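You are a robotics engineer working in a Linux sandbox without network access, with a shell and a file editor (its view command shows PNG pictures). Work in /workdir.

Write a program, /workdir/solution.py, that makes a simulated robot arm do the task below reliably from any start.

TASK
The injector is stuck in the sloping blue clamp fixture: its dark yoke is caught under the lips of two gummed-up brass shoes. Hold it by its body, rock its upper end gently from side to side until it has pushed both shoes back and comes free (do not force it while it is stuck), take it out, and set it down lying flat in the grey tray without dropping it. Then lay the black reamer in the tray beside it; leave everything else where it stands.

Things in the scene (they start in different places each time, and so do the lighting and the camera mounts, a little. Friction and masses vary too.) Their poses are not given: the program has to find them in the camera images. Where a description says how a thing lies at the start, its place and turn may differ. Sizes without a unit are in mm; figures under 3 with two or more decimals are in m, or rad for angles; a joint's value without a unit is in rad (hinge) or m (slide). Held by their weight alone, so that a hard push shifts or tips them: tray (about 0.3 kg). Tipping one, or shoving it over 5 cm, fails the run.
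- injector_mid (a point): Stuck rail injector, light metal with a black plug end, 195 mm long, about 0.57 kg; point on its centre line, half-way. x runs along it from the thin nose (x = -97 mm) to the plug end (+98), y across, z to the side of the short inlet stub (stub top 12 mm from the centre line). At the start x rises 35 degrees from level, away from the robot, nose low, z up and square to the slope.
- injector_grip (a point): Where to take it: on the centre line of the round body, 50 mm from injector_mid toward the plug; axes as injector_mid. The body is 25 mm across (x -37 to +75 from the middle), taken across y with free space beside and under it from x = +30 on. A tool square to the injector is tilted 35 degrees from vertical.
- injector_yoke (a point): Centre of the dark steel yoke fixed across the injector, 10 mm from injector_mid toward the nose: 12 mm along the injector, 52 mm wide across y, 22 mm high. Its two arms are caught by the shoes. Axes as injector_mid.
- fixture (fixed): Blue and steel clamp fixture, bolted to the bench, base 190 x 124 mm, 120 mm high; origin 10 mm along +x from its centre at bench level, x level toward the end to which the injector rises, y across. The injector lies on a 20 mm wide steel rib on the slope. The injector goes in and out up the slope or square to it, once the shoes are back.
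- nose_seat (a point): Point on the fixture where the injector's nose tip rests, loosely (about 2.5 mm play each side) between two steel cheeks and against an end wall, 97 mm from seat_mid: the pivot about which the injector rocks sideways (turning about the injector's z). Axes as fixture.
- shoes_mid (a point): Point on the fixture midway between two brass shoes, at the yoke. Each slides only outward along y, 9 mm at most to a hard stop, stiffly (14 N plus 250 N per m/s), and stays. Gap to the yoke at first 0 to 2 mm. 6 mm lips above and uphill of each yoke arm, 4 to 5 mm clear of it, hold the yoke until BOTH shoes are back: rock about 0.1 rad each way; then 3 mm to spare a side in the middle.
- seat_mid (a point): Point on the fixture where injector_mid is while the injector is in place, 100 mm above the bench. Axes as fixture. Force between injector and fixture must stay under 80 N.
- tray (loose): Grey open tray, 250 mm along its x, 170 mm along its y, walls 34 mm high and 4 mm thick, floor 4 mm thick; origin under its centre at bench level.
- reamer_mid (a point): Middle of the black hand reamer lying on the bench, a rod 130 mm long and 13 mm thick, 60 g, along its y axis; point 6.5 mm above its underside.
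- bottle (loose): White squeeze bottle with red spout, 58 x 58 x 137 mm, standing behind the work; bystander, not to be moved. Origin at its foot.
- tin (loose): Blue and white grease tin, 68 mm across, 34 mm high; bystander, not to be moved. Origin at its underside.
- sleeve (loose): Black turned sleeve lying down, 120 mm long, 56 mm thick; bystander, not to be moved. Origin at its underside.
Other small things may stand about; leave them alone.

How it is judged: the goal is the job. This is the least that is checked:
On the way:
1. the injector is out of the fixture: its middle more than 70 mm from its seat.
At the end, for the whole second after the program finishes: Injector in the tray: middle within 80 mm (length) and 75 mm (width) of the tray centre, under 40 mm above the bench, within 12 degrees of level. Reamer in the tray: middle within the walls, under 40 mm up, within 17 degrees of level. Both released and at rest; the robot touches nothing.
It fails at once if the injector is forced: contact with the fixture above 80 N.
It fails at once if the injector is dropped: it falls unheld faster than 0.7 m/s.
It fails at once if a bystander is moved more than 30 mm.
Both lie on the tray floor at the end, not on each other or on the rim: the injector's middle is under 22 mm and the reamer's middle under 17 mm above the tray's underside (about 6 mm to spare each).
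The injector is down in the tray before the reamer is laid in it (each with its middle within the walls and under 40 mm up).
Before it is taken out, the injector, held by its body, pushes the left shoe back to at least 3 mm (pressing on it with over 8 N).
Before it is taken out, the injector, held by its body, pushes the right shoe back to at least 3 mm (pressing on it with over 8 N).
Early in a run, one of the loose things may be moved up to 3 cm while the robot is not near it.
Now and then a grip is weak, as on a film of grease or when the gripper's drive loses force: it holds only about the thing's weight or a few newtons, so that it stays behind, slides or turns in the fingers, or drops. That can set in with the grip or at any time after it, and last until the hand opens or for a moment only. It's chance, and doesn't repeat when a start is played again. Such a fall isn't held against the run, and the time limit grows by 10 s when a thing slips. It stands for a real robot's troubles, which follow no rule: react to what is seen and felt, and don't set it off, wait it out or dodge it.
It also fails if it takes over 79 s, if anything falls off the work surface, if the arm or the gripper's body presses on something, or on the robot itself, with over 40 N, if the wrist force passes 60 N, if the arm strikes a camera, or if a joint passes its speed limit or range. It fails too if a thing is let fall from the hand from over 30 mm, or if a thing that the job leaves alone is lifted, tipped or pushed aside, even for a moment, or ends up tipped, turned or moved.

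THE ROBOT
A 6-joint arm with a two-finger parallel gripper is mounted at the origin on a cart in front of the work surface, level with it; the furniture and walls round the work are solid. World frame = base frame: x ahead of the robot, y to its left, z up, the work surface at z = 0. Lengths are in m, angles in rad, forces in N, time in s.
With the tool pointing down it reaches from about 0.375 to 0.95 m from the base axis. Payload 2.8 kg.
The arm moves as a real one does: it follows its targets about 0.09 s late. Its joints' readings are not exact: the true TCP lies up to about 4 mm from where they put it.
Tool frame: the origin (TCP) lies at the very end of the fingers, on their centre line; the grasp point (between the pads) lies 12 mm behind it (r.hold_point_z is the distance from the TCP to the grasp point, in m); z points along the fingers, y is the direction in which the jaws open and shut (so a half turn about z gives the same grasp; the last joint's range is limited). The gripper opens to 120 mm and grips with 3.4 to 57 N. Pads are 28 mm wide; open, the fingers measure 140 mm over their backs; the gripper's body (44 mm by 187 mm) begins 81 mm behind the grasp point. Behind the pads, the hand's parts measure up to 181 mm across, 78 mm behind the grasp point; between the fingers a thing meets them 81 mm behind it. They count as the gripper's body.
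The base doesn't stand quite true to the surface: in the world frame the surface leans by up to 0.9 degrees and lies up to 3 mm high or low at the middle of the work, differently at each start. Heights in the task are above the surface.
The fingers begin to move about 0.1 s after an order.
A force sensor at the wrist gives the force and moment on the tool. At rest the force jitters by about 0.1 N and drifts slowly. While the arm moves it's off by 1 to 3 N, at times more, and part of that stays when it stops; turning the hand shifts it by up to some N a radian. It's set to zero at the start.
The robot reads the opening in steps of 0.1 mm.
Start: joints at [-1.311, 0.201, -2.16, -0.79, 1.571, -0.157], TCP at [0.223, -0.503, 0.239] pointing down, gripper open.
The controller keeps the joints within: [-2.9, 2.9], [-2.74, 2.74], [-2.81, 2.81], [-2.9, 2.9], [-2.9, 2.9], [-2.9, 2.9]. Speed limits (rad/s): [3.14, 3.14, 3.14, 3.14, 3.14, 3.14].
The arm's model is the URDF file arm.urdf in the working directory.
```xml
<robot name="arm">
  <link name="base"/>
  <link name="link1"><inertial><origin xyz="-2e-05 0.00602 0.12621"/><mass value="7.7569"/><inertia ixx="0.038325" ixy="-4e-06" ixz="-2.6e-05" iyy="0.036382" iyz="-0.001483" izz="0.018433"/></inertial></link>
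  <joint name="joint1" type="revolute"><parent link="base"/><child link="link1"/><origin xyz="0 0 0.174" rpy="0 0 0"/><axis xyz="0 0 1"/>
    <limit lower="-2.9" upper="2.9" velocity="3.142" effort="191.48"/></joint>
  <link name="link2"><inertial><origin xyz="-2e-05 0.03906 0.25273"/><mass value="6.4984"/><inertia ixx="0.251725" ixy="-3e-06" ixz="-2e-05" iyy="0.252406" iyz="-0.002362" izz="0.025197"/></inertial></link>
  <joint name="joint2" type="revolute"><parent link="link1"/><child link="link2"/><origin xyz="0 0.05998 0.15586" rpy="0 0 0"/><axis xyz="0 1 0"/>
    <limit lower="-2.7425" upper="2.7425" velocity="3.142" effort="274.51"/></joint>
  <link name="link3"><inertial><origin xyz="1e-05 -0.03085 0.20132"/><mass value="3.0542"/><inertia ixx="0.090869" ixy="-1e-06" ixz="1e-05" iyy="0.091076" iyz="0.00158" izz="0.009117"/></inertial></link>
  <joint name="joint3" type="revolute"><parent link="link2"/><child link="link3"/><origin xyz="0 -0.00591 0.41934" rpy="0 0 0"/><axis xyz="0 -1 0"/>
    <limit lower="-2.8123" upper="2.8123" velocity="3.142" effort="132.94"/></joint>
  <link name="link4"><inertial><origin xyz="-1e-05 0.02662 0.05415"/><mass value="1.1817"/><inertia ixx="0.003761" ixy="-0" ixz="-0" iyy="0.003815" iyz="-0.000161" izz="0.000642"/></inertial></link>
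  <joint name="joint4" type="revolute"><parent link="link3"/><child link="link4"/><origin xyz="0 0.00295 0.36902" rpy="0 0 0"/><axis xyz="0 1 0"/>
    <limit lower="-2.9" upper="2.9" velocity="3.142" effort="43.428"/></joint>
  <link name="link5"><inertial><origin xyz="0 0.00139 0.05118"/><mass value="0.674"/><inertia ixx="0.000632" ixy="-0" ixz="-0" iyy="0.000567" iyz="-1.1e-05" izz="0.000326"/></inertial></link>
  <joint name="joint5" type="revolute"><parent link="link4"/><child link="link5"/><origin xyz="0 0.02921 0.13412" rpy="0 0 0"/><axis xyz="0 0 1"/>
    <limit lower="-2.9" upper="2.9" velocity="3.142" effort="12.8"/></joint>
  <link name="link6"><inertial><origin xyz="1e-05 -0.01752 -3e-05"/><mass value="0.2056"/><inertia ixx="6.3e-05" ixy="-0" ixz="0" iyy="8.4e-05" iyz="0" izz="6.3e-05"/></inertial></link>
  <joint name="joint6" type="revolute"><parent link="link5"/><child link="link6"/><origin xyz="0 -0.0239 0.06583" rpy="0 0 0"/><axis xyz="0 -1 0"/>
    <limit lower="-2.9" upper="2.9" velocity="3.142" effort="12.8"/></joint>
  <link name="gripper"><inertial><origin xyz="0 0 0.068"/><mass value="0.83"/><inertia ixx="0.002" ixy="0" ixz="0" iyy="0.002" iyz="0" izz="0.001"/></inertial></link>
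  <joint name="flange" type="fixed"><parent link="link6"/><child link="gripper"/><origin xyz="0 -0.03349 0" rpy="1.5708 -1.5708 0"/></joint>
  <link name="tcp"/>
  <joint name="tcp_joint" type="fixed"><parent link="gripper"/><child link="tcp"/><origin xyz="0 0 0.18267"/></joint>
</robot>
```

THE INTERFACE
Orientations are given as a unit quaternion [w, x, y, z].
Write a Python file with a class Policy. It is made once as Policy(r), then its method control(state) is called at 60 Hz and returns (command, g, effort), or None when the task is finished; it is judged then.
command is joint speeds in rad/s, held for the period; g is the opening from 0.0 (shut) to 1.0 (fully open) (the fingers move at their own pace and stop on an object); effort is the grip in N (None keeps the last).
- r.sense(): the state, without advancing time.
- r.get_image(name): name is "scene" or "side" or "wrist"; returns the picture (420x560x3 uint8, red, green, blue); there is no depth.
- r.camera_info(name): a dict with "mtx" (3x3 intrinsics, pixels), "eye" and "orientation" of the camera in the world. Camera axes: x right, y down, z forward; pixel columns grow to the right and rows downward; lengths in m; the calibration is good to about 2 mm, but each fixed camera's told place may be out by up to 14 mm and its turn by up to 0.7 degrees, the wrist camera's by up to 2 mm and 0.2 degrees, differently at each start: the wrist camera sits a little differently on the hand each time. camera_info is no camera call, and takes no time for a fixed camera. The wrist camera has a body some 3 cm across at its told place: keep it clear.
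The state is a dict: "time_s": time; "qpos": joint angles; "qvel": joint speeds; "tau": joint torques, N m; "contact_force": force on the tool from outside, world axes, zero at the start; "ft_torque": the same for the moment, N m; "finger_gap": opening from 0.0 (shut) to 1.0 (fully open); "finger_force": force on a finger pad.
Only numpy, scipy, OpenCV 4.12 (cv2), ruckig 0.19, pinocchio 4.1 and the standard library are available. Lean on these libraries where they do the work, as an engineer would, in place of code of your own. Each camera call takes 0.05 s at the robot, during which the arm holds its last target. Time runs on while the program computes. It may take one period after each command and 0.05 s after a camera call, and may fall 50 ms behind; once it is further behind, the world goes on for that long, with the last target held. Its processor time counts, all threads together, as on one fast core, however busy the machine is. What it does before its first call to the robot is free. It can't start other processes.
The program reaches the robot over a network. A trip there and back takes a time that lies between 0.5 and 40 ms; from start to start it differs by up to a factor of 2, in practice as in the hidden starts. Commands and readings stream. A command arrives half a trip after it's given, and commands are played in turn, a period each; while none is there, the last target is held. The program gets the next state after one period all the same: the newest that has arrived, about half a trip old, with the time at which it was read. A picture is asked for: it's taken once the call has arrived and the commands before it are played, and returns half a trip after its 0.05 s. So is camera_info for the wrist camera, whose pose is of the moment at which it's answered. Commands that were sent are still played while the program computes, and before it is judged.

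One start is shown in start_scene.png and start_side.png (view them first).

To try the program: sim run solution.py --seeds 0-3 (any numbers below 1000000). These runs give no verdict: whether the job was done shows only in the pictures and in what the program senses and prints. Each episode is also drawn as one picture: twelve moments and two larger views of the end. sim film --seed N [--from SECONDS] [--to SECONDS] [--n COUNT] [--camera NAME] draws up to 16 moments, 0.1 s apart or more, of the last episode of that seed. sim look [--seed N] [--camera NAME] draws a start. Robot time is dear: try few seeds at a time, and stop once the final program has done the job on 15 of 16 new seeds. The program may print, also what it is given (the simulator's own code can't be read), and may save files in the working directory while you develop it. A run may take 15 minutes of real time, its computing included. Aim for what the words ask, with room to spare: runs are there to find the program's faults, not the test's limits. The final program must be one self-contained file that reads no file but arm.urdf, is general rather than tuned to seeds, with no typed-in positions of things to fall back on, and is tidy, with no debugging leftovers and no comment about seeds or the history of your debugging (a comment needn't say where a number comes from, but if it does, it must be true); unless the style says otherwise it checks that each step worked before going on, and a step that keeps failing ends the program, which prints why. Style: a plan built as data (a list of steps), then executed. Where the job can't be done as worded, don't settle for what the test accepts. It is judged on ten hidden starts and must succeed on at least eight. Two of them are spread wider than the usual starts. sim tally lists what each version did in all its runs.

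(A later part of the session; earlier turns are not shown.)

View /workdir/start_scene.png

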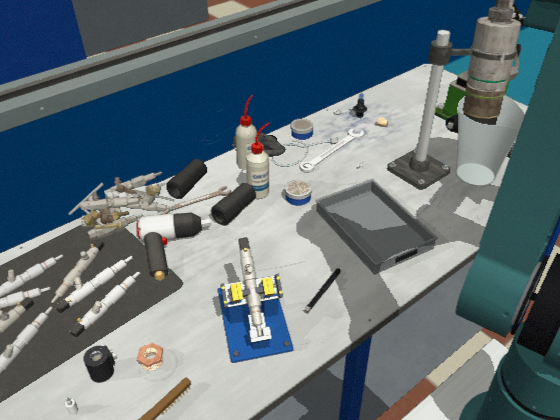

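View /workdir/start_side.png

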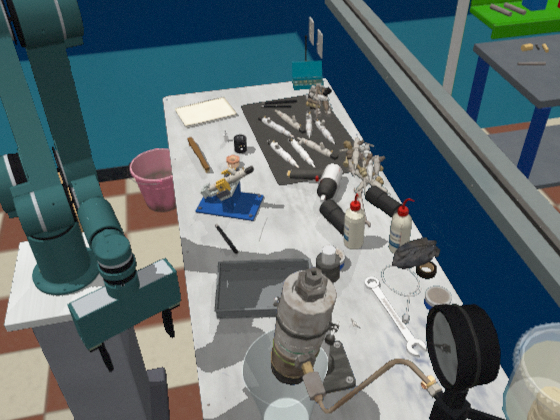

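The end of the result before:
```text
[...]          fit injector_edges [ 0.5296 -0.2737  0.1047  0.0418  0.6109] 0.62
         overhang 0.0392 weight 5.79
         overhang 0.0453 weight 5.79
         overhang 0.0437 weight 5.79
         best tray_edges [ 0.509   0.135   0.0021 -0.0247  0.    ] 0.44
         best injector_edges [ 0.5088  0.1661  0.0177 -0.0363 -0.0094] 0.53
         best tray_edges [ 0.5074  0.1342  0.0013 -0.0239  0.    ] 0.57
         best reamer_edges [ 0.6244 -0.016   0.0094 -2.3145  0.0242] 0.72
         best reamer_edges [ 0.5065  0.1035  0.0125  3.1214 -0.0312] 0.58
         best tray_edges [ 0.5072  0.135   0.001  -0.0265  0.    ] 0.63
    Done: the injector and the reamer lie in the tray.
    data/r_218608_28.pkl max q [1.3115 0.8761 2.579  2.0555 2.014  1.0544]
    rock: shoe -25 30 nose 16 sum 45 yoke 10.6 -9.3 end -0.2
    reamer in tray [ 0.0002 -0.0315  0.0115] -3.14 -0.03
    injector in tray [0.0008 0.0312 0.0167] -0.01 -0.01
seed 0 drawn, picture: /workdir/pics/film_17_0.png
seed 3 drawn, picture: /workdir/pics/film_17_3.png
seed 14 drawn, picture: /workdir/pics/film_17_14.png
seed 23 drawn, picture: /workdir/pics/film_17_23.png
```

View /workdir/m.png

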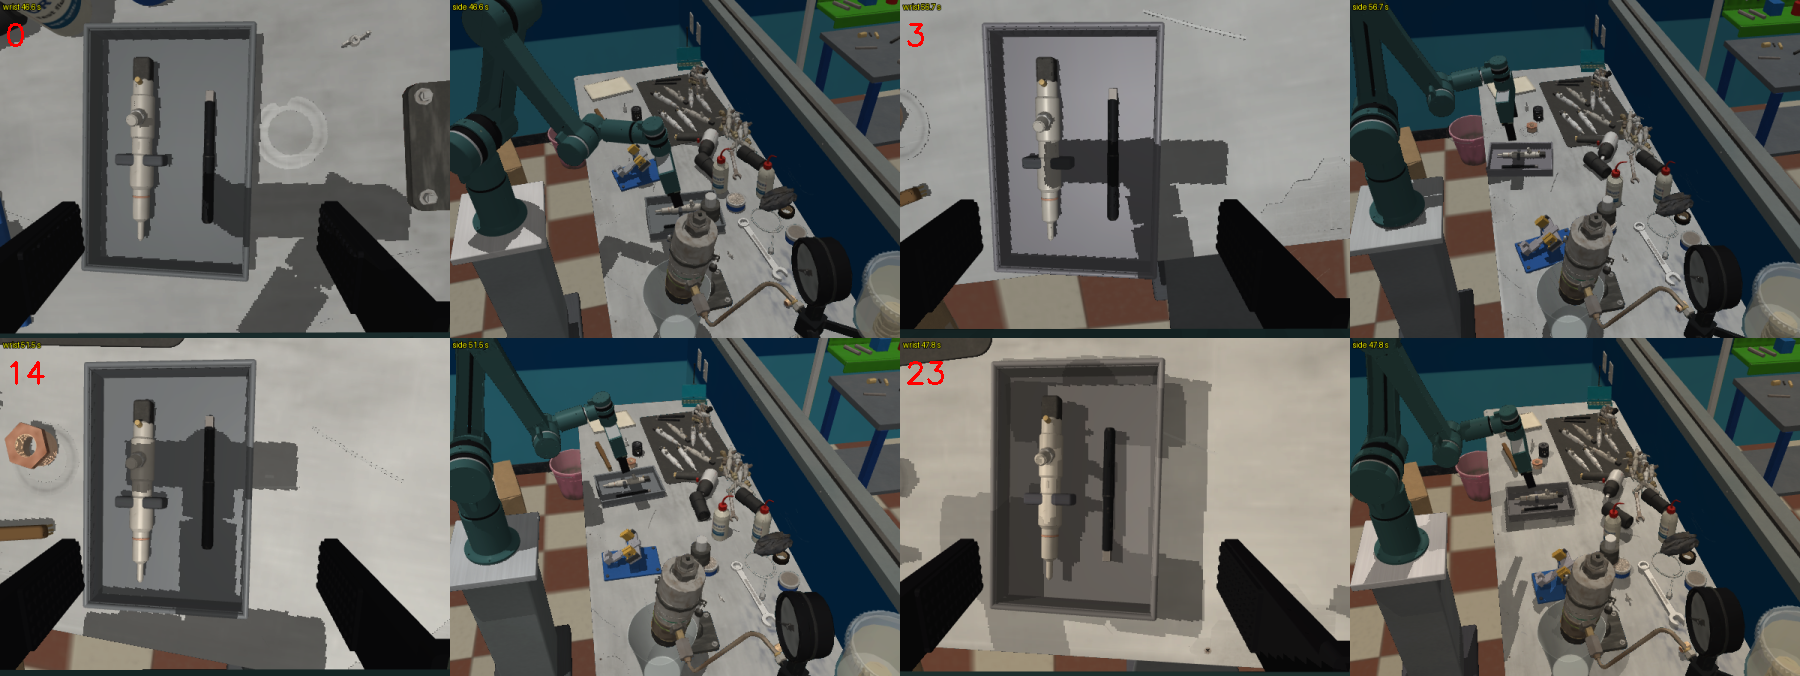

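```bash
cd /workdir; python3 dev/plot.py data/r_218620_99.pkl 33 54; cp m.png n.png;  python3 dev/plot.py data/r_218605_89.pkl 23 44; python3 -c "
import cv2,numpy as np
a,b=cv2.imread('n.png'),cv2.imread('m.png');cv2.imwrite('m.png',np.vstack([a[:200],a[600:800],a[1000:],b[:200],b[600:800],b[1000:]]))"; python3 dev/o.py 2>/dev/null| grep r_2186
```

```bash
cd /workdir; python3 dev/plot.py data/r_218620_99.pkl 33 54; cp m.png n.png;  python3 dev/plot.py data/r_218605_89.pkl 23 44; python3 -c "
import cv2,numpy as np
a,b=cv2.imread('n.png'),cv2.imread('m.png');cv2.imwrite('n.png',np.vstack([a[:200],a[600:800],a[1000:],b[:200],b[600:800],b[1000:]]))"
```

View /workdir/n.png

```text
data/r_218605_89.pkl bench 1.7 tray 0.5 inj -0.5 rm -4.2 [('lay', 6.8), ('grip', 1.3), ('lay', 8.4)]
data/r_218608_28.pkl bench 3.3 tray 1.0 inj 1.2 rm 2.0 [('lay', 6.8), ('grip', 1.7), ('lay', 8.7)]
data/r_218620_13.pkl bench -2.8 tray -2.4 inj -3.3 rm -2.7 [('lay', 2.3), ('grip', -2.1), ('lay', 4.7)]
data/r_218620_99.pkl bench -8.1 tray -4.6 inj -5.3 rm -3.8 [('lay', -0.2), ('grip', -4.4), ('grip', -4.4), ('lay', 3.1)]
```

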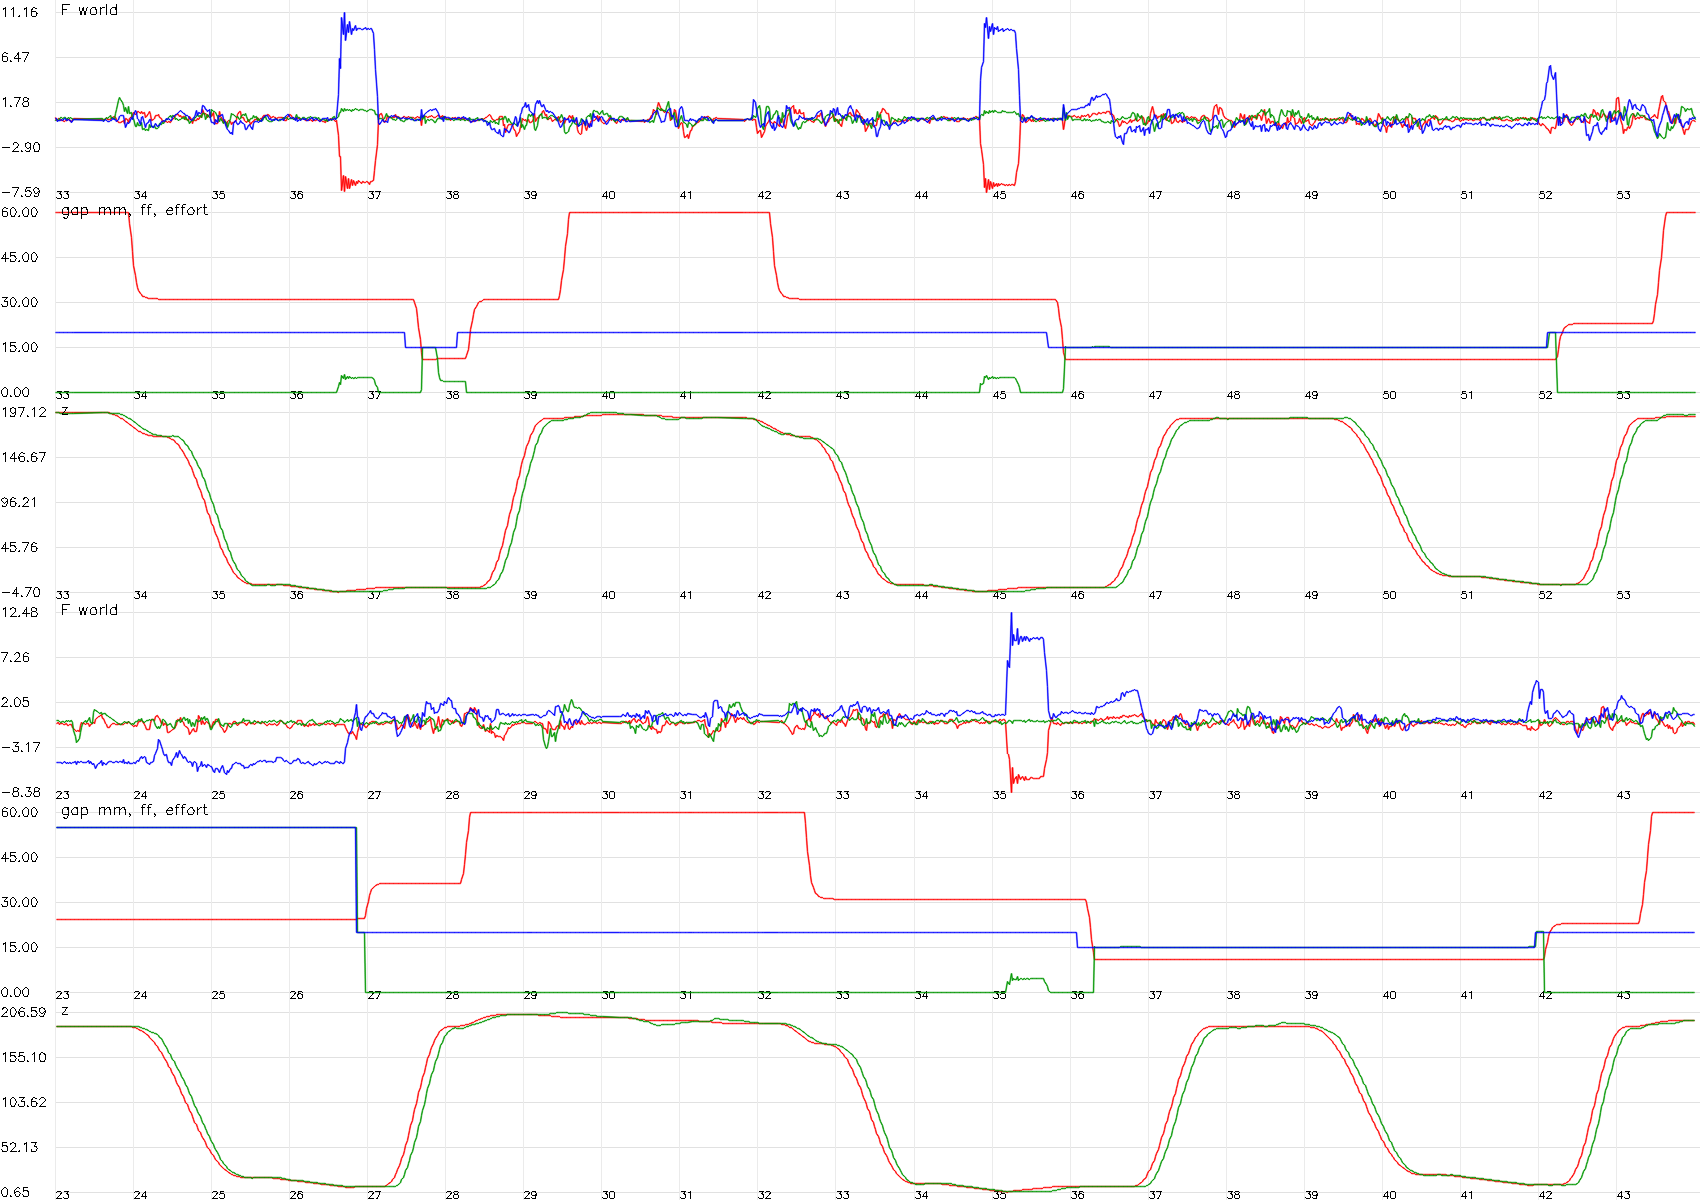

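```bash
cd /workdir; PYTHONPATH=dev python3 - <<'E'
from ed import *
between("    def lift_off","    def open_to",'''    def lift_off(self, rise):
        """Rise a little from a surface; the joints stick, so lead them until they really move."""
        start = self.actual()[2]
        while self.actual()[2] < start + 0.0004 and self.pose[2] < start + 0.008:
            yield from self.servo(shifted(self.pose, UP * 0.012 * DT))
        yield from self.move(at_height(self.pose, start + rise))

''')
rep("arm.lift_off(0.0006)","arm.lift_off(0.0018)")
rep("-0.097, -0.010, 0.010, 0.050","-0.097, -0.010, 0.007, 0.050")
between("    def can_reach","    @property",'''    def can_reach(self, *poses, obstacles=()):
        """Inside the joint ranges, with the wrist well away from the arm's own column and from obstacles."""
        for pose in poses:
            joints = self.solve(pose)
            if joints is None or np.any(np.abs(joints) > JOINT_RANGE - 0.1) or joints[2] > -0.4:
                return False
            self.frame(joints)
            inner, outer = self.data.oMi[4].translation, self.data.oMi[6].translation
            if np.hypot(*inner[:2]) < 0.19 and inner[2] < 0.45:
                return False
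            if clearance(np.linspace(inner, outer, 6), obstacles) < 0.06:
                return False
        return True

''')
rep("can_reach(hand, at_height(hand, SAFE_HEIGHT))","can_reach(hand, at_height(hand, SAFE_HEIGHT), obstacles=obstacles)")
rep("speed=0.028, max_force=18.0","speed=0.026, max_force=21.0")
rep('''        if self.weight < 3.2 or (expected > 0.02 and self.overhang(False) < 0.5 * expected):
''','''        # A poor moment is a faint sign, so it counts only once; a missing weight always counts.
        sagging = not self.put_back and expected > 0.02 and self.overhang(False) < 0.48 * expected
        if self.weight < 3.2 or sagging:
            self.put_back = True
''')
rep("self.seated, self.stuck = True, True","self.seated, self.stuck, self.put_back = True, True, False")
rep('''        gently = dict(''','''        arm.effort = thing.effort
        gently = dict(''')
save()
E
python3 - <<'E'
import pickle,glob,numpy as np
from solution import *
arm=Arm(None)
for f in sorted(glob.glob('data/r_2186*')+glob.glob('data/r_2184*')):
    D=pickle.load(open(f,'rb'));L=D['log'];mk=D['marks']
    t=[t for t,n in mk if n=='lay'][0];K=L[(L[:,0]>t)&(L[:,0]<t+4)];i=np.nonzero(K[:,3]<K[0,3]-1e-4)[0][0];b=K[i-8:i,13:19].mean(0)
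    W=np.array([K[j-4:j+1,13:19].mean(0)-b for j in range(i,len(K)) if K[j,3]>.07 and K[j,0]<K[i,0]+1.5])
    r=[]
    for q in L[::10,-6:]:
        arm.frame(q);w=arm.data.oMi[4].translation
        if w[2]<.45:r.append(np.hypot(*w[:2]))
    t=[t for t,n in mk if n=='take_out'][0];i=np.searchsorted(L[:,0],t)
    print(f,'dM %.3f dF %.1f'%(np.linalg.norm(W[:,3:5],axis=1).max(),np.linalg.norm(W[:,:3],axis=1).max()),'wrist r %.3f'%min(r),'pitch %.2f'%L[i,5],'lift dF %.1f'%np.linalg.norm(L[i:i+70,13:16]-L[i-5:i,13:16].mean(0),axis=1).max())
E
. dev/mk.sh; mk A "[('carry injector',1.3,.3,'drop')]"; mk B "[('carry injector',2.3,.25,'grease'),('lay reamer',0.5,.3,'drop')]"; sed -i 's/for tilt in (0.0, -0.12, -0.24, -0.36)/for tilt in (-0.24,)/' dev/fB.py
sim run dev/fA.py --seeds 15 > A.txt & sim run dev/fB.py --seeds 8 > B.txt ; wait; cat A.txt B.txt;  python3 dev/ends.py 15 8
```

View /workdir/m.png

```text
data/r_218417_86.pkl dM 0.045 dF 1.5 wrist r 0.198 pitch 0.61 lift dF 8.0
data/r_218429_19.pkl dM 0.087 dF 1.7 wrist r 0.186 pitch 0.61 lift dF 4.0
data/r_218605_89.pkl dM 0.086 dF 2.1 wrist r 0.227 pitch 0.61 lift dF 2.1
data/r_218608_28.pkl dM 0.107 dF 2.0 wrist r 0.223 pitch 0.61 lift dF 1.2
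data/r_218620_13.pkl dM 0.105 dF 2.5 wrist r 0.227 pitch 0.61 lift dF 3.3
data/r_218620_99.pkl dM 0.106 dF 2.3 wrist r 0.204 pitch 0.61 lift dF 1.4
seed 15: ran (56.53 s, 0.9 s of it while the program computed)
  peaks (forces smoothed over 0.04 s; joint_speed as a share of its limit): {'wrist_N': 23.37, 'joint_speed': 0.54}
  printed:
      0.0 survey
         best plate_edges [ 0.4715  0.2108  0.006  -0.4607  0.    ] 0.57
         best tray_edges [ 0.582  -0.1966  0.      0.251   0.    ] 0.83
         search [array([0.5362, 0.0581, 0.0065, 0.3101])]
      3.3 measure_fixture
         fit plate_edges [ 0.4731  0.2087  0.0042 -0.4602  0.    ] 0.52
         fit injector_edges [ 0.4751  0.206   0.0998 -0.4705  0.6109] 0.57
      6.0 grip injector
      8.9 rock
      17.1 take_out
         overhang 0.0253 weight 5.58
      19.4 carry injector
      >>> fault ('carry injector', 1.3, 0.3, 'drop') 20.7083
         overhang 0.0208 weight 5.58
    21.2 s, carry the injector to the tray: the injector slipped out of the fingers
      21.2 check injector
      21.2 locate injector
         best injector_edges [ 0.4639  0.2079  0.1011 -0.4885  0.4072] 0.55
    23.2 s, check the injector: the injector is not in the tray
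      23.2 grip injector
      25.8 rock
      25.8 take_out
         overhang 0.0529 weight 5.55
      28.1 carry injector
         overhang 0.0576 weight 5.55
         overhang 0.0595 weight 5.55
         best tray_edges [ 0.5724 -0.2211 -0.0009  0.2497  0.    ] 0.56
      31.6 lay injector
      36.0 check injector
      36.0 locate injector
         best injector_edges [ 0.5808 -0.2477  0.0083  0.2634  0.0036] 0.52
         best tray_edges [ 0.57   -0.2208 -0.0014  0.2518  0.    ] 0.75
      38.8 locate reamer
         best reamer_edges [ 0.534   0.057   0.0026  0.3115 -0.0001] 0.63
      41.3 grip reamer
      46.0 carry reamer
      48.4 lay reamer
      52.1 check reamer
      52.1 locate reamer
         best reamer_edges [ 0.5622 -0.1794 -0.0021 -2.8899 -0.0133] 0.59
         best tray_edges [ 0.5699 -0.2199 -0.0047  0.2511  0.    ] 0.63
    Done: the injector and the reamer lie in the tray.
    data/r_218810_8.pkl max q [1.3114 0.9041 2.6584 2.2401 1.8004 0.8553]
    rock: shoe -27 30 nose 15 sum 45 yoke 9.0 -10.7 end -0.4
    reamer in tray [0.0026 0.0411 0.0026] -3.14 -0.01
    injector in tray [ 0.0036 -0.0297  0.0131] 0.01 0.00
seed 15 drawn, picture: /workdir/pics/film_18_15.png
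1 run
seed 8: ran (71.21 s, 1.85 s of it while the program computed)
  peaks (forces smoothed over 0.04 s; joint_speed as a share of its limit): {'wrist_N': 17.99, 'joint_speed': 0.53}
  printed:
      0.0 survey
         best plate_edges [0.4553 0.2021 0.006  0.0307 0.    ] 0.57
         best tray_edges [ 0.4668 -0.2078  0.     -0.0662  0.    ] 0.65
         search [array([0.53  , 0.0154, 0.0065, 1.3689])]
      3.4 measure_fixture
         fit plate_edges [0.4563 0.2016 0.0047 0.0185 0.    ] 0.59
         fit injector_edges [0.4596 0.2011 0.1007 0.0217 0.6109] 0.60
      6.0 grip injector
      8.6 rock
      17.1 take_out
         overhang 0.0310 weight 5.97
      19.5 carry injector
         overhang 0.0366 weight 5.97
      >>> fault ('carry injector', 2.3, 0.25, 'grease') 21.7667
    22.1 s, carry the injector to the tray: the injector slipped out of the fingers
      22.1 check injector
      22.1 locate injector
         best injector_edges [0.4356 0.2031 0.0785 0.2325 0.7031] 0.18
         search [array([0.4828, 0.1562, 0.0925, 1.9379])]
         fit injector_edges [ 0.4856  0.1595  0.0844  1.9414 -0.035 ] 0.30
         fit injector_edges [ 0.4997  0.144   0.0547  5.145  -0.25  ] 0.30
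         fit injector_edges [0.4858 0.204  0.0274 3.4934 0.2575] 0.21
         fit injector_edges [0.4357 0.2031 0.0787 0.2319 0.7056] 0.18
         fit injector_edges [ 0.5022  0.1399  0.0101 -1.1192 -0.0624] 0.33
         fit injector_edges [ 0.4845  0.1592  0.0867  1.9344 -0.0328] 0.30
         search [array([0.6881, 0.016 , 0.0125, 5.3436])]
         best injector_edges [ 0.6873  0.015   0.0139  5.3622 -0.0543] 0.50
    29.1 s, check the injector: the injector is not in the tray
      29.1 grip injector
      36.9 rock
      36.9 take_out
         overhang 0.0418 weight 5.65
      39.2 carry injector
         overhang 0.0424 weight 5.65
         overhang 0.0438 weight 5.65
         best tray_edges [ 0.489  -0.2039 -0.0006 -0.07    0.    ] 0.38
      45.1 lay injector
    46.5 s, lay the injector down: the injector swung in the fingers
      46.5 carry injector
         overhang 0.0472 weight 5.65
         overhang 0.0426 weight 5.65
         best tray_edges [ 0.4844 -0.2037 -0.0006 -0.0662  0.    ] 0.39
      47.9 lay injector
      51.9 check injector
      51.9 locate injector
         best injector_edges [ 0.4872 -0.1743  0.016   3.0762  0.0098] 0.58
         best tray_edges [ 0.4831 -0.2014  0.0002 -0.0673  0.    ] 0.64
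      54.7 locate reamer
         best reamer_edges [ 0.5294  0.0116  0.001  -1.7763  0.0076] 0.79
      57.1 grip reamer
      62.2 carry reamer
      66.0 lay reamer
      >>> fault ('lay reamer', 0.5, 0.3, 'drop') 66.55
    67.0 s, lay the reamer down: the reamer slipped out of the fingers
      67.0 check reamer
      67.0 locate reamer
         best reamer_edges [ 0.5041 -0.2622  0.0057  2.9577  0.0029] 0.74
         best tray_edges [ 0.4808 -0.203   0.0002 -0.0805  0.    ] 0.69
    Done: the injector and the reamer lie in the tray.
    data/r_218822_14.pkl max q [1.3115 0.9705 2.6177 2.0216 1.8027 2.3754]
    rock: shoe -29 30 nose 16 sum 45 yoke 9.5 -9.7 end -0.8
    reamer in tray [ 0.028  -0.0571  0.0055] 3.04 0.00
    injector in tray [0.0042 0.0291 0.0157] -3.13 0.01
seed 8 drawn, picture: /workdir/pics/film_19_8.png
1 run
```

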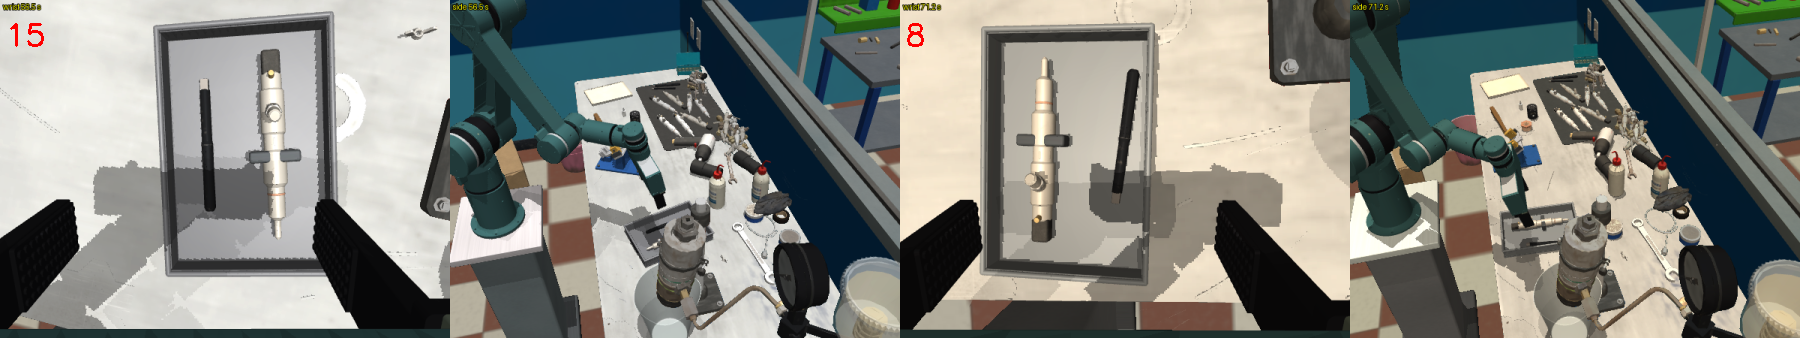

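```bash
cd /workdir; python3 - <<'E'
import pickle,glob,numpy as np
from solution import *
for f in sorted(glob.glob('data/r_218[4-9]*')):
    D=pickle.load(open(f,'rb'));L=D['log'];mk=D['marks']
    for t in [t for t,n in mk if n=='lay'][:1]:
        K=L[(L[:,0]>t)&(L[:,0]<t+4)];i=np.nonzero(K[:,3]<K[0,3]-1e-4)[0][0];v=rotation(K[i,1:7])[:,1];b=K[i-8:i,16:19].mean(0)@v
        W=np.array([K[j-7:j+1,16:19].mean(0)@v for j in range(i,len(K)) if K[j,3]>.07 and K[j,0]<K[i,0]+1.5])
        print(f,'%.3f %.3f %.3f'%(b,W.min(),W.max()))
E
PYTHONPATH=dev python3 - <<'E'
from ed import *
between("    def still_level","    def lower_nose_first",'''    def still_level(self):
        """A check, for use while lowering the injector, that it is held and does not swing down."""
        held, before = self.still_held(INJECTOR), self.overhang(True)

        def watch():
            held()
            if self.overhang(True) < before - 0.022 and self.arm.pose[2] > 0.07:
                raise StepFailed("the injector swung in the fingers")
        return watch

''')
rep('''            over_middle = pose_of(self.tray[:3], self.spot[3])
            yield from arm.move(at_height(hand_at(over_middle, self.grasp.in_thing), height), **gently)
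''','''            viewpoint = hand_at(self.spot, self.grasp.in_thing)
            viewpoint[:3] = to_world(pose_of([*self.tray[:2], height], viewpoint[3]), (0.05, 0, 0))
            yield from arm.move(viewpoint, **gently)
''')
save()
E
sed -n '/^class Policy/,$p' solution.py; awk 'length>120' solution.py; python3 -m pyflakes solution.py 2>&1 | head
```

```text
data/r_218417_86.pkl -0.082 -0.103 -0.048
data/r_218429_19.pkl -0.241 -0.292 -0.182
data/r_218605_89.pkl -0.212 -0.275 -0.161
data/r_218608_28.pkl -0.254 -0.326 -0.180
data/r_218620_13.pkl -0.264 -0.334 -0.194
data/r_218620_99.pkl -0.261 -0.318 -0.188
data/r_218810_8.pkl -0.731 -0.736 -0.680
data/r_218822_14.pkl 0.258 0.099 0.367
class Policy:
    def __init__(self, r):
        self.arm = Arm(r)
        self.fixture = self.tray = None
        self.bottles = []
        self.poses = {}                      # last known pose of the injector and the reamer
        self.grasp = self.seat_grip = self.spot = None
        self.held_gap = self.weight = self.droop = 0.0
        self.seated, self.stuck, self.put_back = True, True, False
        self.program = self.execute(PLAN)

    def control(self, state):
        arm = self.arm
        arm.update(state)
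        try:
            next(self.program)
        except StopIteration:
            return None
        return arm.speeds, arm.opening / MAX_OPENING, arm.effort

    def execute(self, plan):
        names, failures, index = [step.name for step in plan], Counter(), 0
        while index < len(plan):
            step = plan[index]
            try:
                yield from getattr(self, step.action)(*step.args)
                index += 1
            except StepFailed as failure:
                failures[step.name] += 1
                print(f"{self.arm.state['time_s']:.1f} s, {step.name}: {failure}")
                if failures[step.name] >= MAX_FAILURES or isinstance(failure, NotSeen):
                    print(f"Stopping: '{step.name}' keeps failing.")
                    return
                resume = step.after_loss if isinstance(failure, GripLost) else step.retry_from
                index = names.index(resume or step.name)
        print("Done: the injector and the reamer lie in the tray.")

    # ------------------------------------------------------------ looking

    def look(self, target, eye):
        """Picture of a target from a place above it, or from further out if the arm needs room."""
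        arm = self.arm
        bearing = np.arctan2(target[1], target[0])
        yaw = bearing + np.clip(wrap(target[3] - bearing, np.pi), -0.5, 0.5)
        for further in (0.0, 0.04, 0.08, 0.12):
            place = pose_of(to_world(pose_of(eye, bearing), (further, 0, 0)), yaw)
            ahead, left, up = to_local(place, target[:3])
            pose = pose_of(np.zeros(3), yaw, CAMERA_TILT + np.arctan2(ahead, -up) - 0.05, -0.7 * left / up)
            pose[:3] = place[:3] - rotation(pose) @ CAMERA_IN_HAND
            if arm.can_reach(pose):
                break
        yield from self.withdraw()
        yield from arm.move(pose)
        return (yield from arm.picture())

    def look_twice(self, target, height):
        """Two pictures from either side of a thing's long axis, which give its depth."""
        above, views = pose_of([target[0], max(target[1], RIGHTMOST_EYE + 0.06), height], target[3]), []
        first = np.copysign(0.06, to_local(above, self.arm.pose[:3])[1])
        for aside in (first, -first):
            views.append((yield from self.look(target, to_world(above, (0, aside, 0)))))
        return views

    def withdraw(self):
        """Rise clear of the work with an empty hand, and open it out of the camera's way."""
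        arm = self.arm
        if arm.pose[2] < SAFE_HEIGHT - 0.02:
            yield from arm.move(at_height(arm.pose, SAFE_HEIGHT))
        arm.opening = MAX_OPENING

    def overview(self, pitch=0.28):
        """A picture of the bench from high up."""
        pose = pose_of(np.zeros(3), 0.0, pitch)
        pose[:3] = OVERVIEW_EYE - rotation(pose) @ CAMERA_IN_HAND
        yield from self.withdraw()
        yield from self.arm.move(pose, speed=0.6)
        return (yield from self.arm.picture())

    def survey(self):
        view = yield from self.overview()
        spread = (0.005, 0.005, 0, 0.03, 0)
        guesses = scan(plate_edges(0.005), view, PLATE_TOP, np.radians(np.arange(-70, 71, 5)))
        self.fixture, fixture_match = best_fit(plate_edges, [view], guesses, spread, (0.003,))
        guesses = scan(tray_edges(0.006), view, 0.0, np.radians(np.arange(-90, 90, 4)), 5)
        self.tray, tray_match = best_fit(tray_edges, [view], guesses, spread, (0.004, 0.002))
        rods = [pose for pose in self.search(REAMER, view, SEARCH_AREA, (0.0,))
                if np.any(np.abs(to_local(self.tray, pose[:3])[:2]) > TRAY_HALF + 0.008)]
        self.arm.resync()
        if fixture_match < 0.25 or tray_match < 0.25 or not rods:
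            raise StepFailed("the fixture, the tray or the reamer is not to be seen")
        self.poses[REAMER.name] = rods[0]
        self.bottles = bottles_in((yield from self.overview(pitch=0.55)))

    def measure_fixture(self):
        views = yield from self.look_twice(self.fixture, 0.40)
        self.fixture, quality = fit(plate_edges, views, self.fixture, (0.004, 0.004, 0.005, 0.02, 0),
                                    (0.004, 0.002, 0.0012))
        self.poses[INJECTOR.name] = self.seat()
        self.tray[2] = (self.fixture[2] - PLATE_TOP) / 2     # the bench may lean: split the difference
        _, injector_match = fit(injector_edges, views, self.seat(), (0.002, 0.002, 0.002, 0.01, 0), (0.003,))
        if quality < 0.2 or injector_match < 0.25:
            raise StepFailed("the fixture and its injector do not match the pictures")

    def seat(self):
        return pose_of(to_world(self.fixture, SEAT), self.fixture[3], SLOPE)

    def measure_tray(self, views):
        """Find the tray again near where it was, since it may have been moved."""
        x, y, z, yaw = self.tray[:4]
        guesses = scan(tray_edges(0.005), views[-1], z, yaw + np.radians(np.arange(-21, 22, 3)), 3,
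                       (x - 0.07, x + 0.07, y - 0.07, y + 0.07))
        tray, quality = best_fit(tray_edges, views, [self.tray] + guesses, (0.004, 0.004, 0, 0.02, 0),
                                 (0.003, 0.002, 0.0015))
        if quality < 0.2:
            raise StepFailed("the tray does not match the picture")
        self.tray = tray

    def search(self, thing, view, area, heights):
        """The likeliest poses of a thing lying about level anywhere in an area, best first."""
        model, yaws = thing.shape(0.005), np.arange(0, thing.turn_range, 0.09)
        guesses = [guess for z in heights for guess in scan(model, view, z + thing.radius, yaws, 8, area)]
        fits = [fit(thing.shape, [view], guess, (0.004, 0.004, 0, 0.05, 0), (0.004,), first=200)
                for guess in guesses if self.could_rest(thing, guess)]
        return [pose for pose, _ in sorted(fits, key=lambda result: -result[1])]

    def could_rest(self, thing, pose):
        """Whether a thing in this pose has something to lie on, and is not just a wall of the tray."""
        over_fixture = np.all(np.abs(to_local(self.fixture, pose[:3])[:2]) < (0.11, 0.09))
        axis = to_world(pose, np.outer((-0.04, 0.0, 0.04), (1, 0, 0)))
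        in_wall = sum(clearance([point], [(self.tray, TRAY_BOXES)]) < 0.002 for point in axis) > 1
        return -0.012 < pose[2] - self.tray[2] < (0.16 if over_fixture else 0.05) and not in_wall

    def identify(self, thing, views, expected):
        """A thing's pose in space from two views, or None if nothing there looks like it."""
        reaches = (0.004, 0.003, 0.002)
        other = self.seat() if thing is INJECTOR else end_for_end(expected)
        near, near_match = best_fit(thing.shape, views, (expected, other), (0.006, 0.006, 0.007, 0.05, 0.06), reaches)
        if near_match > thing.sure_match and self.could_rest(thing, near):
            return near
        area = np.repeat(expected[:2], 2) + (-0.14, 0.14, -0.14, 0.14)
        guesses = self.search(thing, views[0], area, (0.0, 0.08))[:3] + [near]
        if thing is INJECTOR:
            guesses += [end_for_end(guess, YOKE_X) for guess in guesses[:2]]
        fits = [fit(thing.shape, views, guess, (0.008, 0.008, 0.018, 0.08, 0.22), (0.005,) + reaches, first=2000)
                for guess in guesses]
        if np.linalg.norm(near[:3] - expected[:3]) < 0.015:
            fits.append((near, near_match + 0.1))    # a thing where it was expected needs less proof
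        fits = [(pose, quality) for pose, quality in fits if quality > thing.good_match and self.could_rest(thing, pose)]
        return max(fits, key=lambda result: result[1])[0] if fits else None

    def locate(self, thing):
        """Look closely where a thing was last, then at the likeliest places on the whole bench."""
        places = [self.poses[thing.name]]
        for attempt in range(3):
            if attempt == 1:
                places = self.search(thing, (yield from self.overview()), SEARCH_AREA, (0.0, 0.08))
            if not places:
                break
            place = places.pop(0)
            views = yield from self.look_twice(place, 0.365 + 0.6 * place[2])
            found = self.identify(thing, views, place)
            if found is not None:
                self.poses[thing.name] = found
                self.bottles += bottles_in(views[-1])
                return views
        raise NotSeen(f"the {thing.name} is not to be seen")

    def check(self, thing):
        """Look where a thing is; it must lie flat on the tray's floor."""
        views = yield from self.locate(thing)
        pose = self.poses[thing.name]
        if thing is INJECTOR:
            offset = to_local(self.seat(), pose[:3])
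            self.seated = self.stuck or np.all(np.abs(offset) < (0.008, 0.016, 0.009)) and abs(pose[4] - SLOPE) < 0.2
        if np.linalg.norm(pose[:2] - self.tray[:2]) < 0.15:
            self.measure_tray(views)
        ends = to_local(self.tray, to_world(pose, [(thing.boxes[0][0][0], 0, 0), (thing.boxes[0][1][0], 0, 0)]))
        if np.any(np.abs(ends[:, :2]) > TRAY_HALF):
            raise StepFailed(f"the {thing.name} is not in the tray")
        if ends[:, 2].mean() - TRAY_WALL - thing.radius > 0.010 or abs(pose[4]) > 0.15:
            raise StepFailed(f"the {thing.name} does not lie flat on the tray's floor")

    # ------------------------------------------------------------ choosing grasps and places

    def obstacles(self, thing):
        found = [(self.tray, TRAY_BOXES)] + [(bottle, BOTTLE_BOXES) for bottle in self.bottles]
        if thing is REAMER:
            found.append((self.poses[INJECTOR.name], INJECTOR.boxes))
        return found + [(self.fixture, FIXTURE_BOXES)]

    def choose(self, options, obstacles):
        """The reachable option with most room for its cost; each is (cost, hand, points, result)."""
        rated = []
        for cost, hand, points, result in options:
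            cost += 0.001 * abs(hand[3] - self.arm.pose[3])
            rated.append((min(clearance(points, obstacles), 0.016) - cost, len(rated), hand, result))
        for _, _, hand, result in sorted(rated, reverse=True):
            if self.arm.can_reach(hand, at_height(hand, SAFE_HEIGHT), obstacles=obstacles):
                return result
        raise StepFailed("no pose for the hand is within reach")

    def loose_grasp(self, thing, pose):
        options = []
        for x, flip, tilt, spare in product(thing.grip_spots, (0, np.pi), (0, -0.2, 0.2, -0.4, 0.4), (0.018, 0.010)):
            in_thing = pose_of((x, 0, 0.002 - thing.radius + 0.014 * abs(np.sin(tilt))), flip, tilt)
            grasp, hand = Grasp(in_thing, 2 * thing.radius + spare), hand_at(pose, in_thing)
            cost = 0.08 * abs(x - thing.grip_spots[0]) + 0.012 * abs(tilt) + 0.7 * (0.018 - spare)
            options.append((cost, hand, to_world(hand, hand_points(grasp.opening)), grasp))
        return self.choose(options, self.obstacles(thing))

    def seat_grasp(self):
        """Square to the injector, or more upright where that would fold the arm too far."""
        for tilt in (0.0, -0.12, -0.24, -0.36):
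            in_thing = pose_of((GRIP_X, 0, 0), 0, tilt)
            in_thing[:3] = to_world(in_thing, -GRIP_DEPTH * UP)
            hand = hand_at(self.seat(), in_thing)
            if self.arm.can_reach(hand, shifted(hand, (0, 0, 0.06))):
                break
        return hand

    def tray_spot(self, thing):
        """Where in the tray the held thing is to lie."""
        if thing is INJECTOR:
            spots = product((0.0, -0.008, 0.008), (-0.030, 0.030), (0, np.pi))
        else:
            spots = list(product((0.0, -0.03, 0.03), np.linspace(-0.06, 0.06, 13), (0, np.pi)))
            spots += product((-0.09, -0.07, 0.07, 0.09), (0.0,), (-np.pi / 2, np.pi / 2))
        options, own, fingers = [], thing_points(thing), hand_points(2 * thing.radius + 0.012)
        for x, y, yaw in spots:
            spot = pose_of(to_world(self.tray, (x, y, TRAY_WALL + thing.radius)), self.tray[3] + yaw)
            hand = hand_at(spot, self.grasp.in_thing)
            points = np.vstack([to_world(hand, fingers), to_world(spot, own)])
            options.append((0.02 * abs(x) + 0.01 * abs(y), hand, points, spot))
        return self.choose(options, self.obstacles(thing))

    # ------------------------------------------------------------ handling

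    def grip(self, thing):
        arm, pose = self.arm, self.poses[thing.name]
        in_seat = thing is INJECTOR and self.seated
        if in_seat:
            hand = self.seat_grasp() if self.seat_grip is None else self.seat_grip
            pose, opening, on_floor = self.seat(), 0.068, False
        else:
            on_floor = pose[2] - thing.radius < self.tray[2] + 0.014 and abs(pose[4]) < 0.1
            if on_floor:
                in_tray = np.all(np.abs(to_local(self.tray, pose[:3])[:2]) < TRAY_HALF)
                lying = self.tray[2] + TRAY_WALL * in_tray + thing.radius
                pose = pose_of([*pose[:2], max(pose[2], lying)], pose[3])
            in_thing, opening = self.loose_grasp(thing, pose)
            hand = hand_at(pose, in_thing)
        yield from self.withdraw()
        arm.opening = opening
        yield from arm.move(at_height(hand, max(SAFE_HEIGHT - 0.02, hand[2] + 0.06)))
        yield from arm.open_to(opening)
        if on_floor:
            yield from arm.move(shifted(hand, 0.007 * UP), speed=0.25, max_force=12.0)
            if not (yield from arm.touch_down(hand[2] - 0.020, 3.5)):
                raise StepFailed("the fingers did not find the surface")
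            pose = at_height(pose, pose[2] + arm.actual()[2] + 0.002 - hand[2])
            yield from arm.lift_off(0.0018)
        else:
            yield from arm.move(hand, speed=0.15, max_force=12.0)
        yield from arm.wait(0.3)
        self.grasp = grasp_on(pose, at_height(arm.pose, arm.actual()[2]), opening)
        yield from arm.close(thing.effort)
        self.held_gap = arm.gap
        if abs(arm.gap - 2 * thing.radius) > 0.005:
            yield from self.let_go(f"the jaws stopped at {1000 * arm.gap:.0f} mm")
        if arm.state["finger_force"] < 0.4 * thing.effort:
            yield from self.let_go("the grip is weak")
        if in_seat:
            self.seat_grip = arm.pose

    def let_go(self, why):
        yield from self.arm.open_to(self.grasp.opening)
        raise GripLost(why)

    def still_held(self, thing):
        """A check, for use while moving, that the jaws have not shut on nothing."""
        def watch():
            if self.arm.gap < 0.5 * self.held_gap:
                middle = to_world(self.arm.actual(), to_local(self.grasp.in_thing, np.zeros(3)))
                self.poses[thing.name] = pose_of([*middle[:2], thing.radius], self.held_yaw())
                raise GripLost(f"the {thing.name} slipped out of the fingers")
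        return watch

    def held_yaw(self):
        return self.arm.pose[3] - self.grasp.in_thing[3]

    def overhang(self, hanging_free):
        """How far the held injector's weight acts from the grip, level and toward the nose."""
        arm, hand = self.arm, self.arm.actual()
        wrench = arm.wrench(8)
        force = -self.weight * UP if hanging_free else wrench[:3]
        moment = wrench[3:] + np.cross(rotation(hand)[:, 2] * (SENSOR_HEIGHT - GRIP_DEPTH), force)
        return -moment @ rotation(pose_of(np.zeros(3), self.held_yaw()))[:, 1] / self.weight

    def rock(self):
        """Swing the injector about its nose to each shoe's stop, then to midway between them."""
        if not (self.seated and self.stuck):
            return
        arm, seat, start = self.arm, self.seat(), self.arm.pose
        axes, lever = rotation(seat), YOKE_X - NOSE_X
        pivot = to_world(seat, (NOSE_X, to_local(seat, start[:3])[1], 0))
        yoke_in_hand = to_local(arm.actual(), pivot + lever * axes[:, 0])
        yoke, nose, stops = 0.0, np.zeros(3), []      # commanded shifts, in the injector's axes

        def hand(yoke_shift, nose_shift):
            rocked = turned(start, pivot, axes[:, 2] * (yoke_shift - nose_shift[1]) / lever)
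            return shifted(rocked, axes @ nose_shift)

        def yoke_place():
            return (to_world(arm.actual(), yoke_in_hand) - pivot) @ axes[:, 1]

        for side in (1, -1):
            while True:
                force = arm.wrench()[:3] @ axes
                on_yoke = arm.moment_about(pivot) @ axes[:, 2] / lever
                load, travel = -side * on_yoke, side * yoke_place()
                if load > STOP_FORCE + (0 if travel > 0.006 else 10) or travel > 0.015 or side * yoke > 0.028:
                    break
                if abs(arm.gap - self.held_gap) > 0.003 or arm.state["finger_force"] < 0.3 * INJECTOR.effort:
                    yield from arm.move(hand(0.0, nose * (1, 0, 1)), speed=0.04, max_force=50.0)
                    yield from self.let_go("the grip gave way")
                speed = 0.014 if side * yoke < -0.002 else 0.007 if travel < 0.007 else 0.0045
                yoke += side * speed * DT
                # Give way to the cheeks at the nose, and take part of the weight off the rib and end wall.
                force[1] -= on_yoke
                excess = force - np.clip(force, (-7.0, -2.0, -7.0), (0.0, 2.0, -1.5))
                nose = np.clip(nose + 0.0006 * excess * DT, (-0.002, -0.005, -0.002), (0.003, 0.005, 0.002))
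                yield from arm.servo(hand(yoke, nose))
            stops.append(yoke_place())
        yoke = middle = np.mean(stops)
        self.seat_grip = hand(middle, np.array([0, middle / 2, 0]))
        nose = np.array([0.0015, middle / 2, max(nose[2], 0.001)])
        yield from arm.move(hand(yoke, nose), speed=0.04, max_force=50.0)
        yield from arm.wait(0.15)
        for _ in range(round(1.0 / DT)):
            error = middle - yoke_place()
            if abs(error) < 0.0007:
                break
            yoke += 3.0 * error * DT
            yield from arm.servo(hand(yoke, nose))
        if stops[0] - stops[1] < 2 * SHOE_TRAVEL - 0.003:
            raise StepFailed("the shoes are not both back")
        self.stuck = False

    def take_out(self):
        """Lift a little, feel that the injector is free and firmly held, then lift it clear."""
        arm, start, watch = self.arm, self.arm.pose, self.still_held(INJECTOR)
        try:
            yield from arm.move(shifted(start, 0.018 * UP), speed=0.026, max_force=21.0, watch=watch)
        except Bumped:
            yield from arm.move(start, speed=0.03, max_force=50.0)
            self.stuck = self.seated
            yield from self.let_go("the injector is still caught")
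        yield from arm.wait(0.35)
        self.weight = -arm.wrench(8)[2]
        expected = (self.grasp.in_thing[0] - BALANCE_X) * np.cos(self.poses[INJECTOR.name][4])
        # A poor moment is a faint sign, so it counts only once; a missing weight always counts.
        sagging = not self.put_back and expected > 0.02 and self.overhang(False) < 0.48 * expected
        if self.weight < 3.2 or sagging:
            self.put_back = True
            yield from arm.touch_down(start[2], 6.0, speed=0.025)
            yield from self.let_go("the injector slides in the fingers")
        yield from arm.move(shifted(start, 0.05 * UP), speed=0.09, max_force=15.0, watch=watch)
        self.seated = False

    def feel_injector(self):
        """Tell from its moment whether the injector, meant to be level, has swung or slid in the grip."""
        overhang, expected = self.overhang(True), self.grasp.in_thing[0] - BALANCE_X
        self.droop = 0.0
        if overhang > expected + 0.014:
            self.grasp.in_thing[0] = overhang + BALANCE_X
        elif overhang < expected - 0.011:
            self.droop = np.arccos(np.clip(overhang / expected, 0, 1))

    def carry(self, thing):
        """Lift the thing level and bring it over its place in the tray."""
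        arm, height = self.arm, max(SAFE_HEIGHT, self.arm.pose[2])
        arm.effort = thing.effort
        gently = dict(speed=0.35, accel=0.9, turn_speed=1.0, watch=self.still_held(thing))
        level = hand_at(pose_of(np.zeros(3)), self.grasp.in_thing)
        yield from arm.move(pose_of([*arm.pose[:2], height], arm.pose[3], *level[4:]), **gently)
        if thing is INJECTOR:
            yield from arm.wait(0.3)
            self.feel_injector()
            if self.droop:
                height = SAFE_HEIGHT + 0.11
                yield from arm.move(at_height(arm.pose, height), **gently)
        self.spot = self.tray_spot(thing)
        if thing is INJECTOR:
            viewpoint = hand_at(self.spot, self.grasp.in_thing)
            viewpoint[:3] = to_world(pose_of([*self.tray[:2], height], viewpoint[3]), (0.05, 0, 0))
            yield from arm.move(viewpoint, **gently)
            view = yield from arm.picture()
            self.feel_injector()
            self.measure_tray([view])
            self.spot = self.tray_spot(thing)
        else:
            yield from arm.move(at_height(hand_at(self.spot, self.grasp.in_thing), height), **gently)

    def lay(self, thing):
        """Lower the thing until the tray's floor is felt to bear it, and let go."""
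        arm, watch = self.arm, self.still_held(thing)
        hand = hand_at(self.spot, self.grasp.in_thing)
        if thing is INJECTOR and self.droop:
            yield from self.lower_nose_first(hand)
        else:
            if thing is INJECTOR:
                yield from arm.move(at_height(hand, arm.pose[2]), speed=0.2, accel=0.6, watch=watch)
                yield from arm.wait(0.2)
            try:
                yield from arm.move(shifted(hand, 0.010 * UP), speed=0.2, max_force=7.0,
                                    watch=self.still_level() if thing is INJECTOR else watch)
            except Bumped:
                pass
        for _ in range(2):
            if not (yield from arm.touch_down(hand[2] - 0.016, 5.0 if thing is INJECTOR else 3.0, watch)):
                raise StepFailed("the tray's floor was not felt")
            if arm.pose[2] < hand[2] + 0.014:
                break
            yield from self.swing_down(thing, hand)
        else:
            raise StepFailed(f"the {thing.name} does not come down flat")
        self.tray[2] += np.clip(0.7 * (arm.pose[2] - hand[2]), -0.007, 0.005)
        self.poses[thing.name] = self.spot
        yield from arm.open_to(self.held_gap + 0.012)
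        yield from arm.wait(0.1)

    def still_level(self):
        """A check, for use while lowering the injector, that it is held and does not swing down."""
        held, before = self.still_held(INJECTOR), self.overhang(True)

        def watch():
            held()
            if self.overhang(True) < before - 0.022 and self.arm.pose[2] > 0.07:
                raise StepFailed("the injector swung in the fingers")
        return watch

    def lower_nose_first(self, hand):
        """Stand the nose of a drooping injector where it is to lie."""
        arm, watch = self.arm, self.still_held(INJECTOR)
        length, along = self.grasp.in_thing[0] - NOSE_X, rotation(self.spot)[:, 0]
        above = shifted(hand, along * (length * (np.cos(self.droop) - 1) + 0.008))
        clear = above[2] + length * np.sin(self.droop)
        for z in (max(arm.pose[2], clear + 0.07), clear + 0.045):
            yield from arm.move(at_height(above, z), speed=0.2, accel=0.6, max_force=8.0, watch=watch)
        if (yield from arm.touch_down(hand[2] + 0.012, 3.0, watch, speed=0.025)):
            yield from self.swing_down(INJECTOR, hand)

    def swing_down(self, thing, hand):
        """With one end on the floor, ease the grip and follow an arc about that end until level."""
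        arm, watch = self.arm, self.still_held(thing)
        start, before = arm.pose, arm.wrench(2)[2]
        height = start[2] - hand[2]
        length = max(abs(self.grasp.in_thing[0]) - thing.boxes[0][0][0], height)
        slope = np.arcsin(height / length)
        arm.effort, give = 0.2 * thing.effort, 0.0
        for angle in np.linspace(slope, 0, int((0.3 + slope * length / 0.07) / DT)):
            pose = hand + (start - hand) * (1 - np.cos(angle)) / (1 - np.cos(slope))
            give += 0.006 * max(arm.wrench()[2] - before - 4.0, 0) * DT
            yield from arm.servo(at_height(pose, hand[2] + max(length * np.sin(angle), 0.009) + give))
            watch()
        fits = [(pose, quality) for pose, quality in fits if quality > thing.good_match and self.could_rest(thing, pose)]
```

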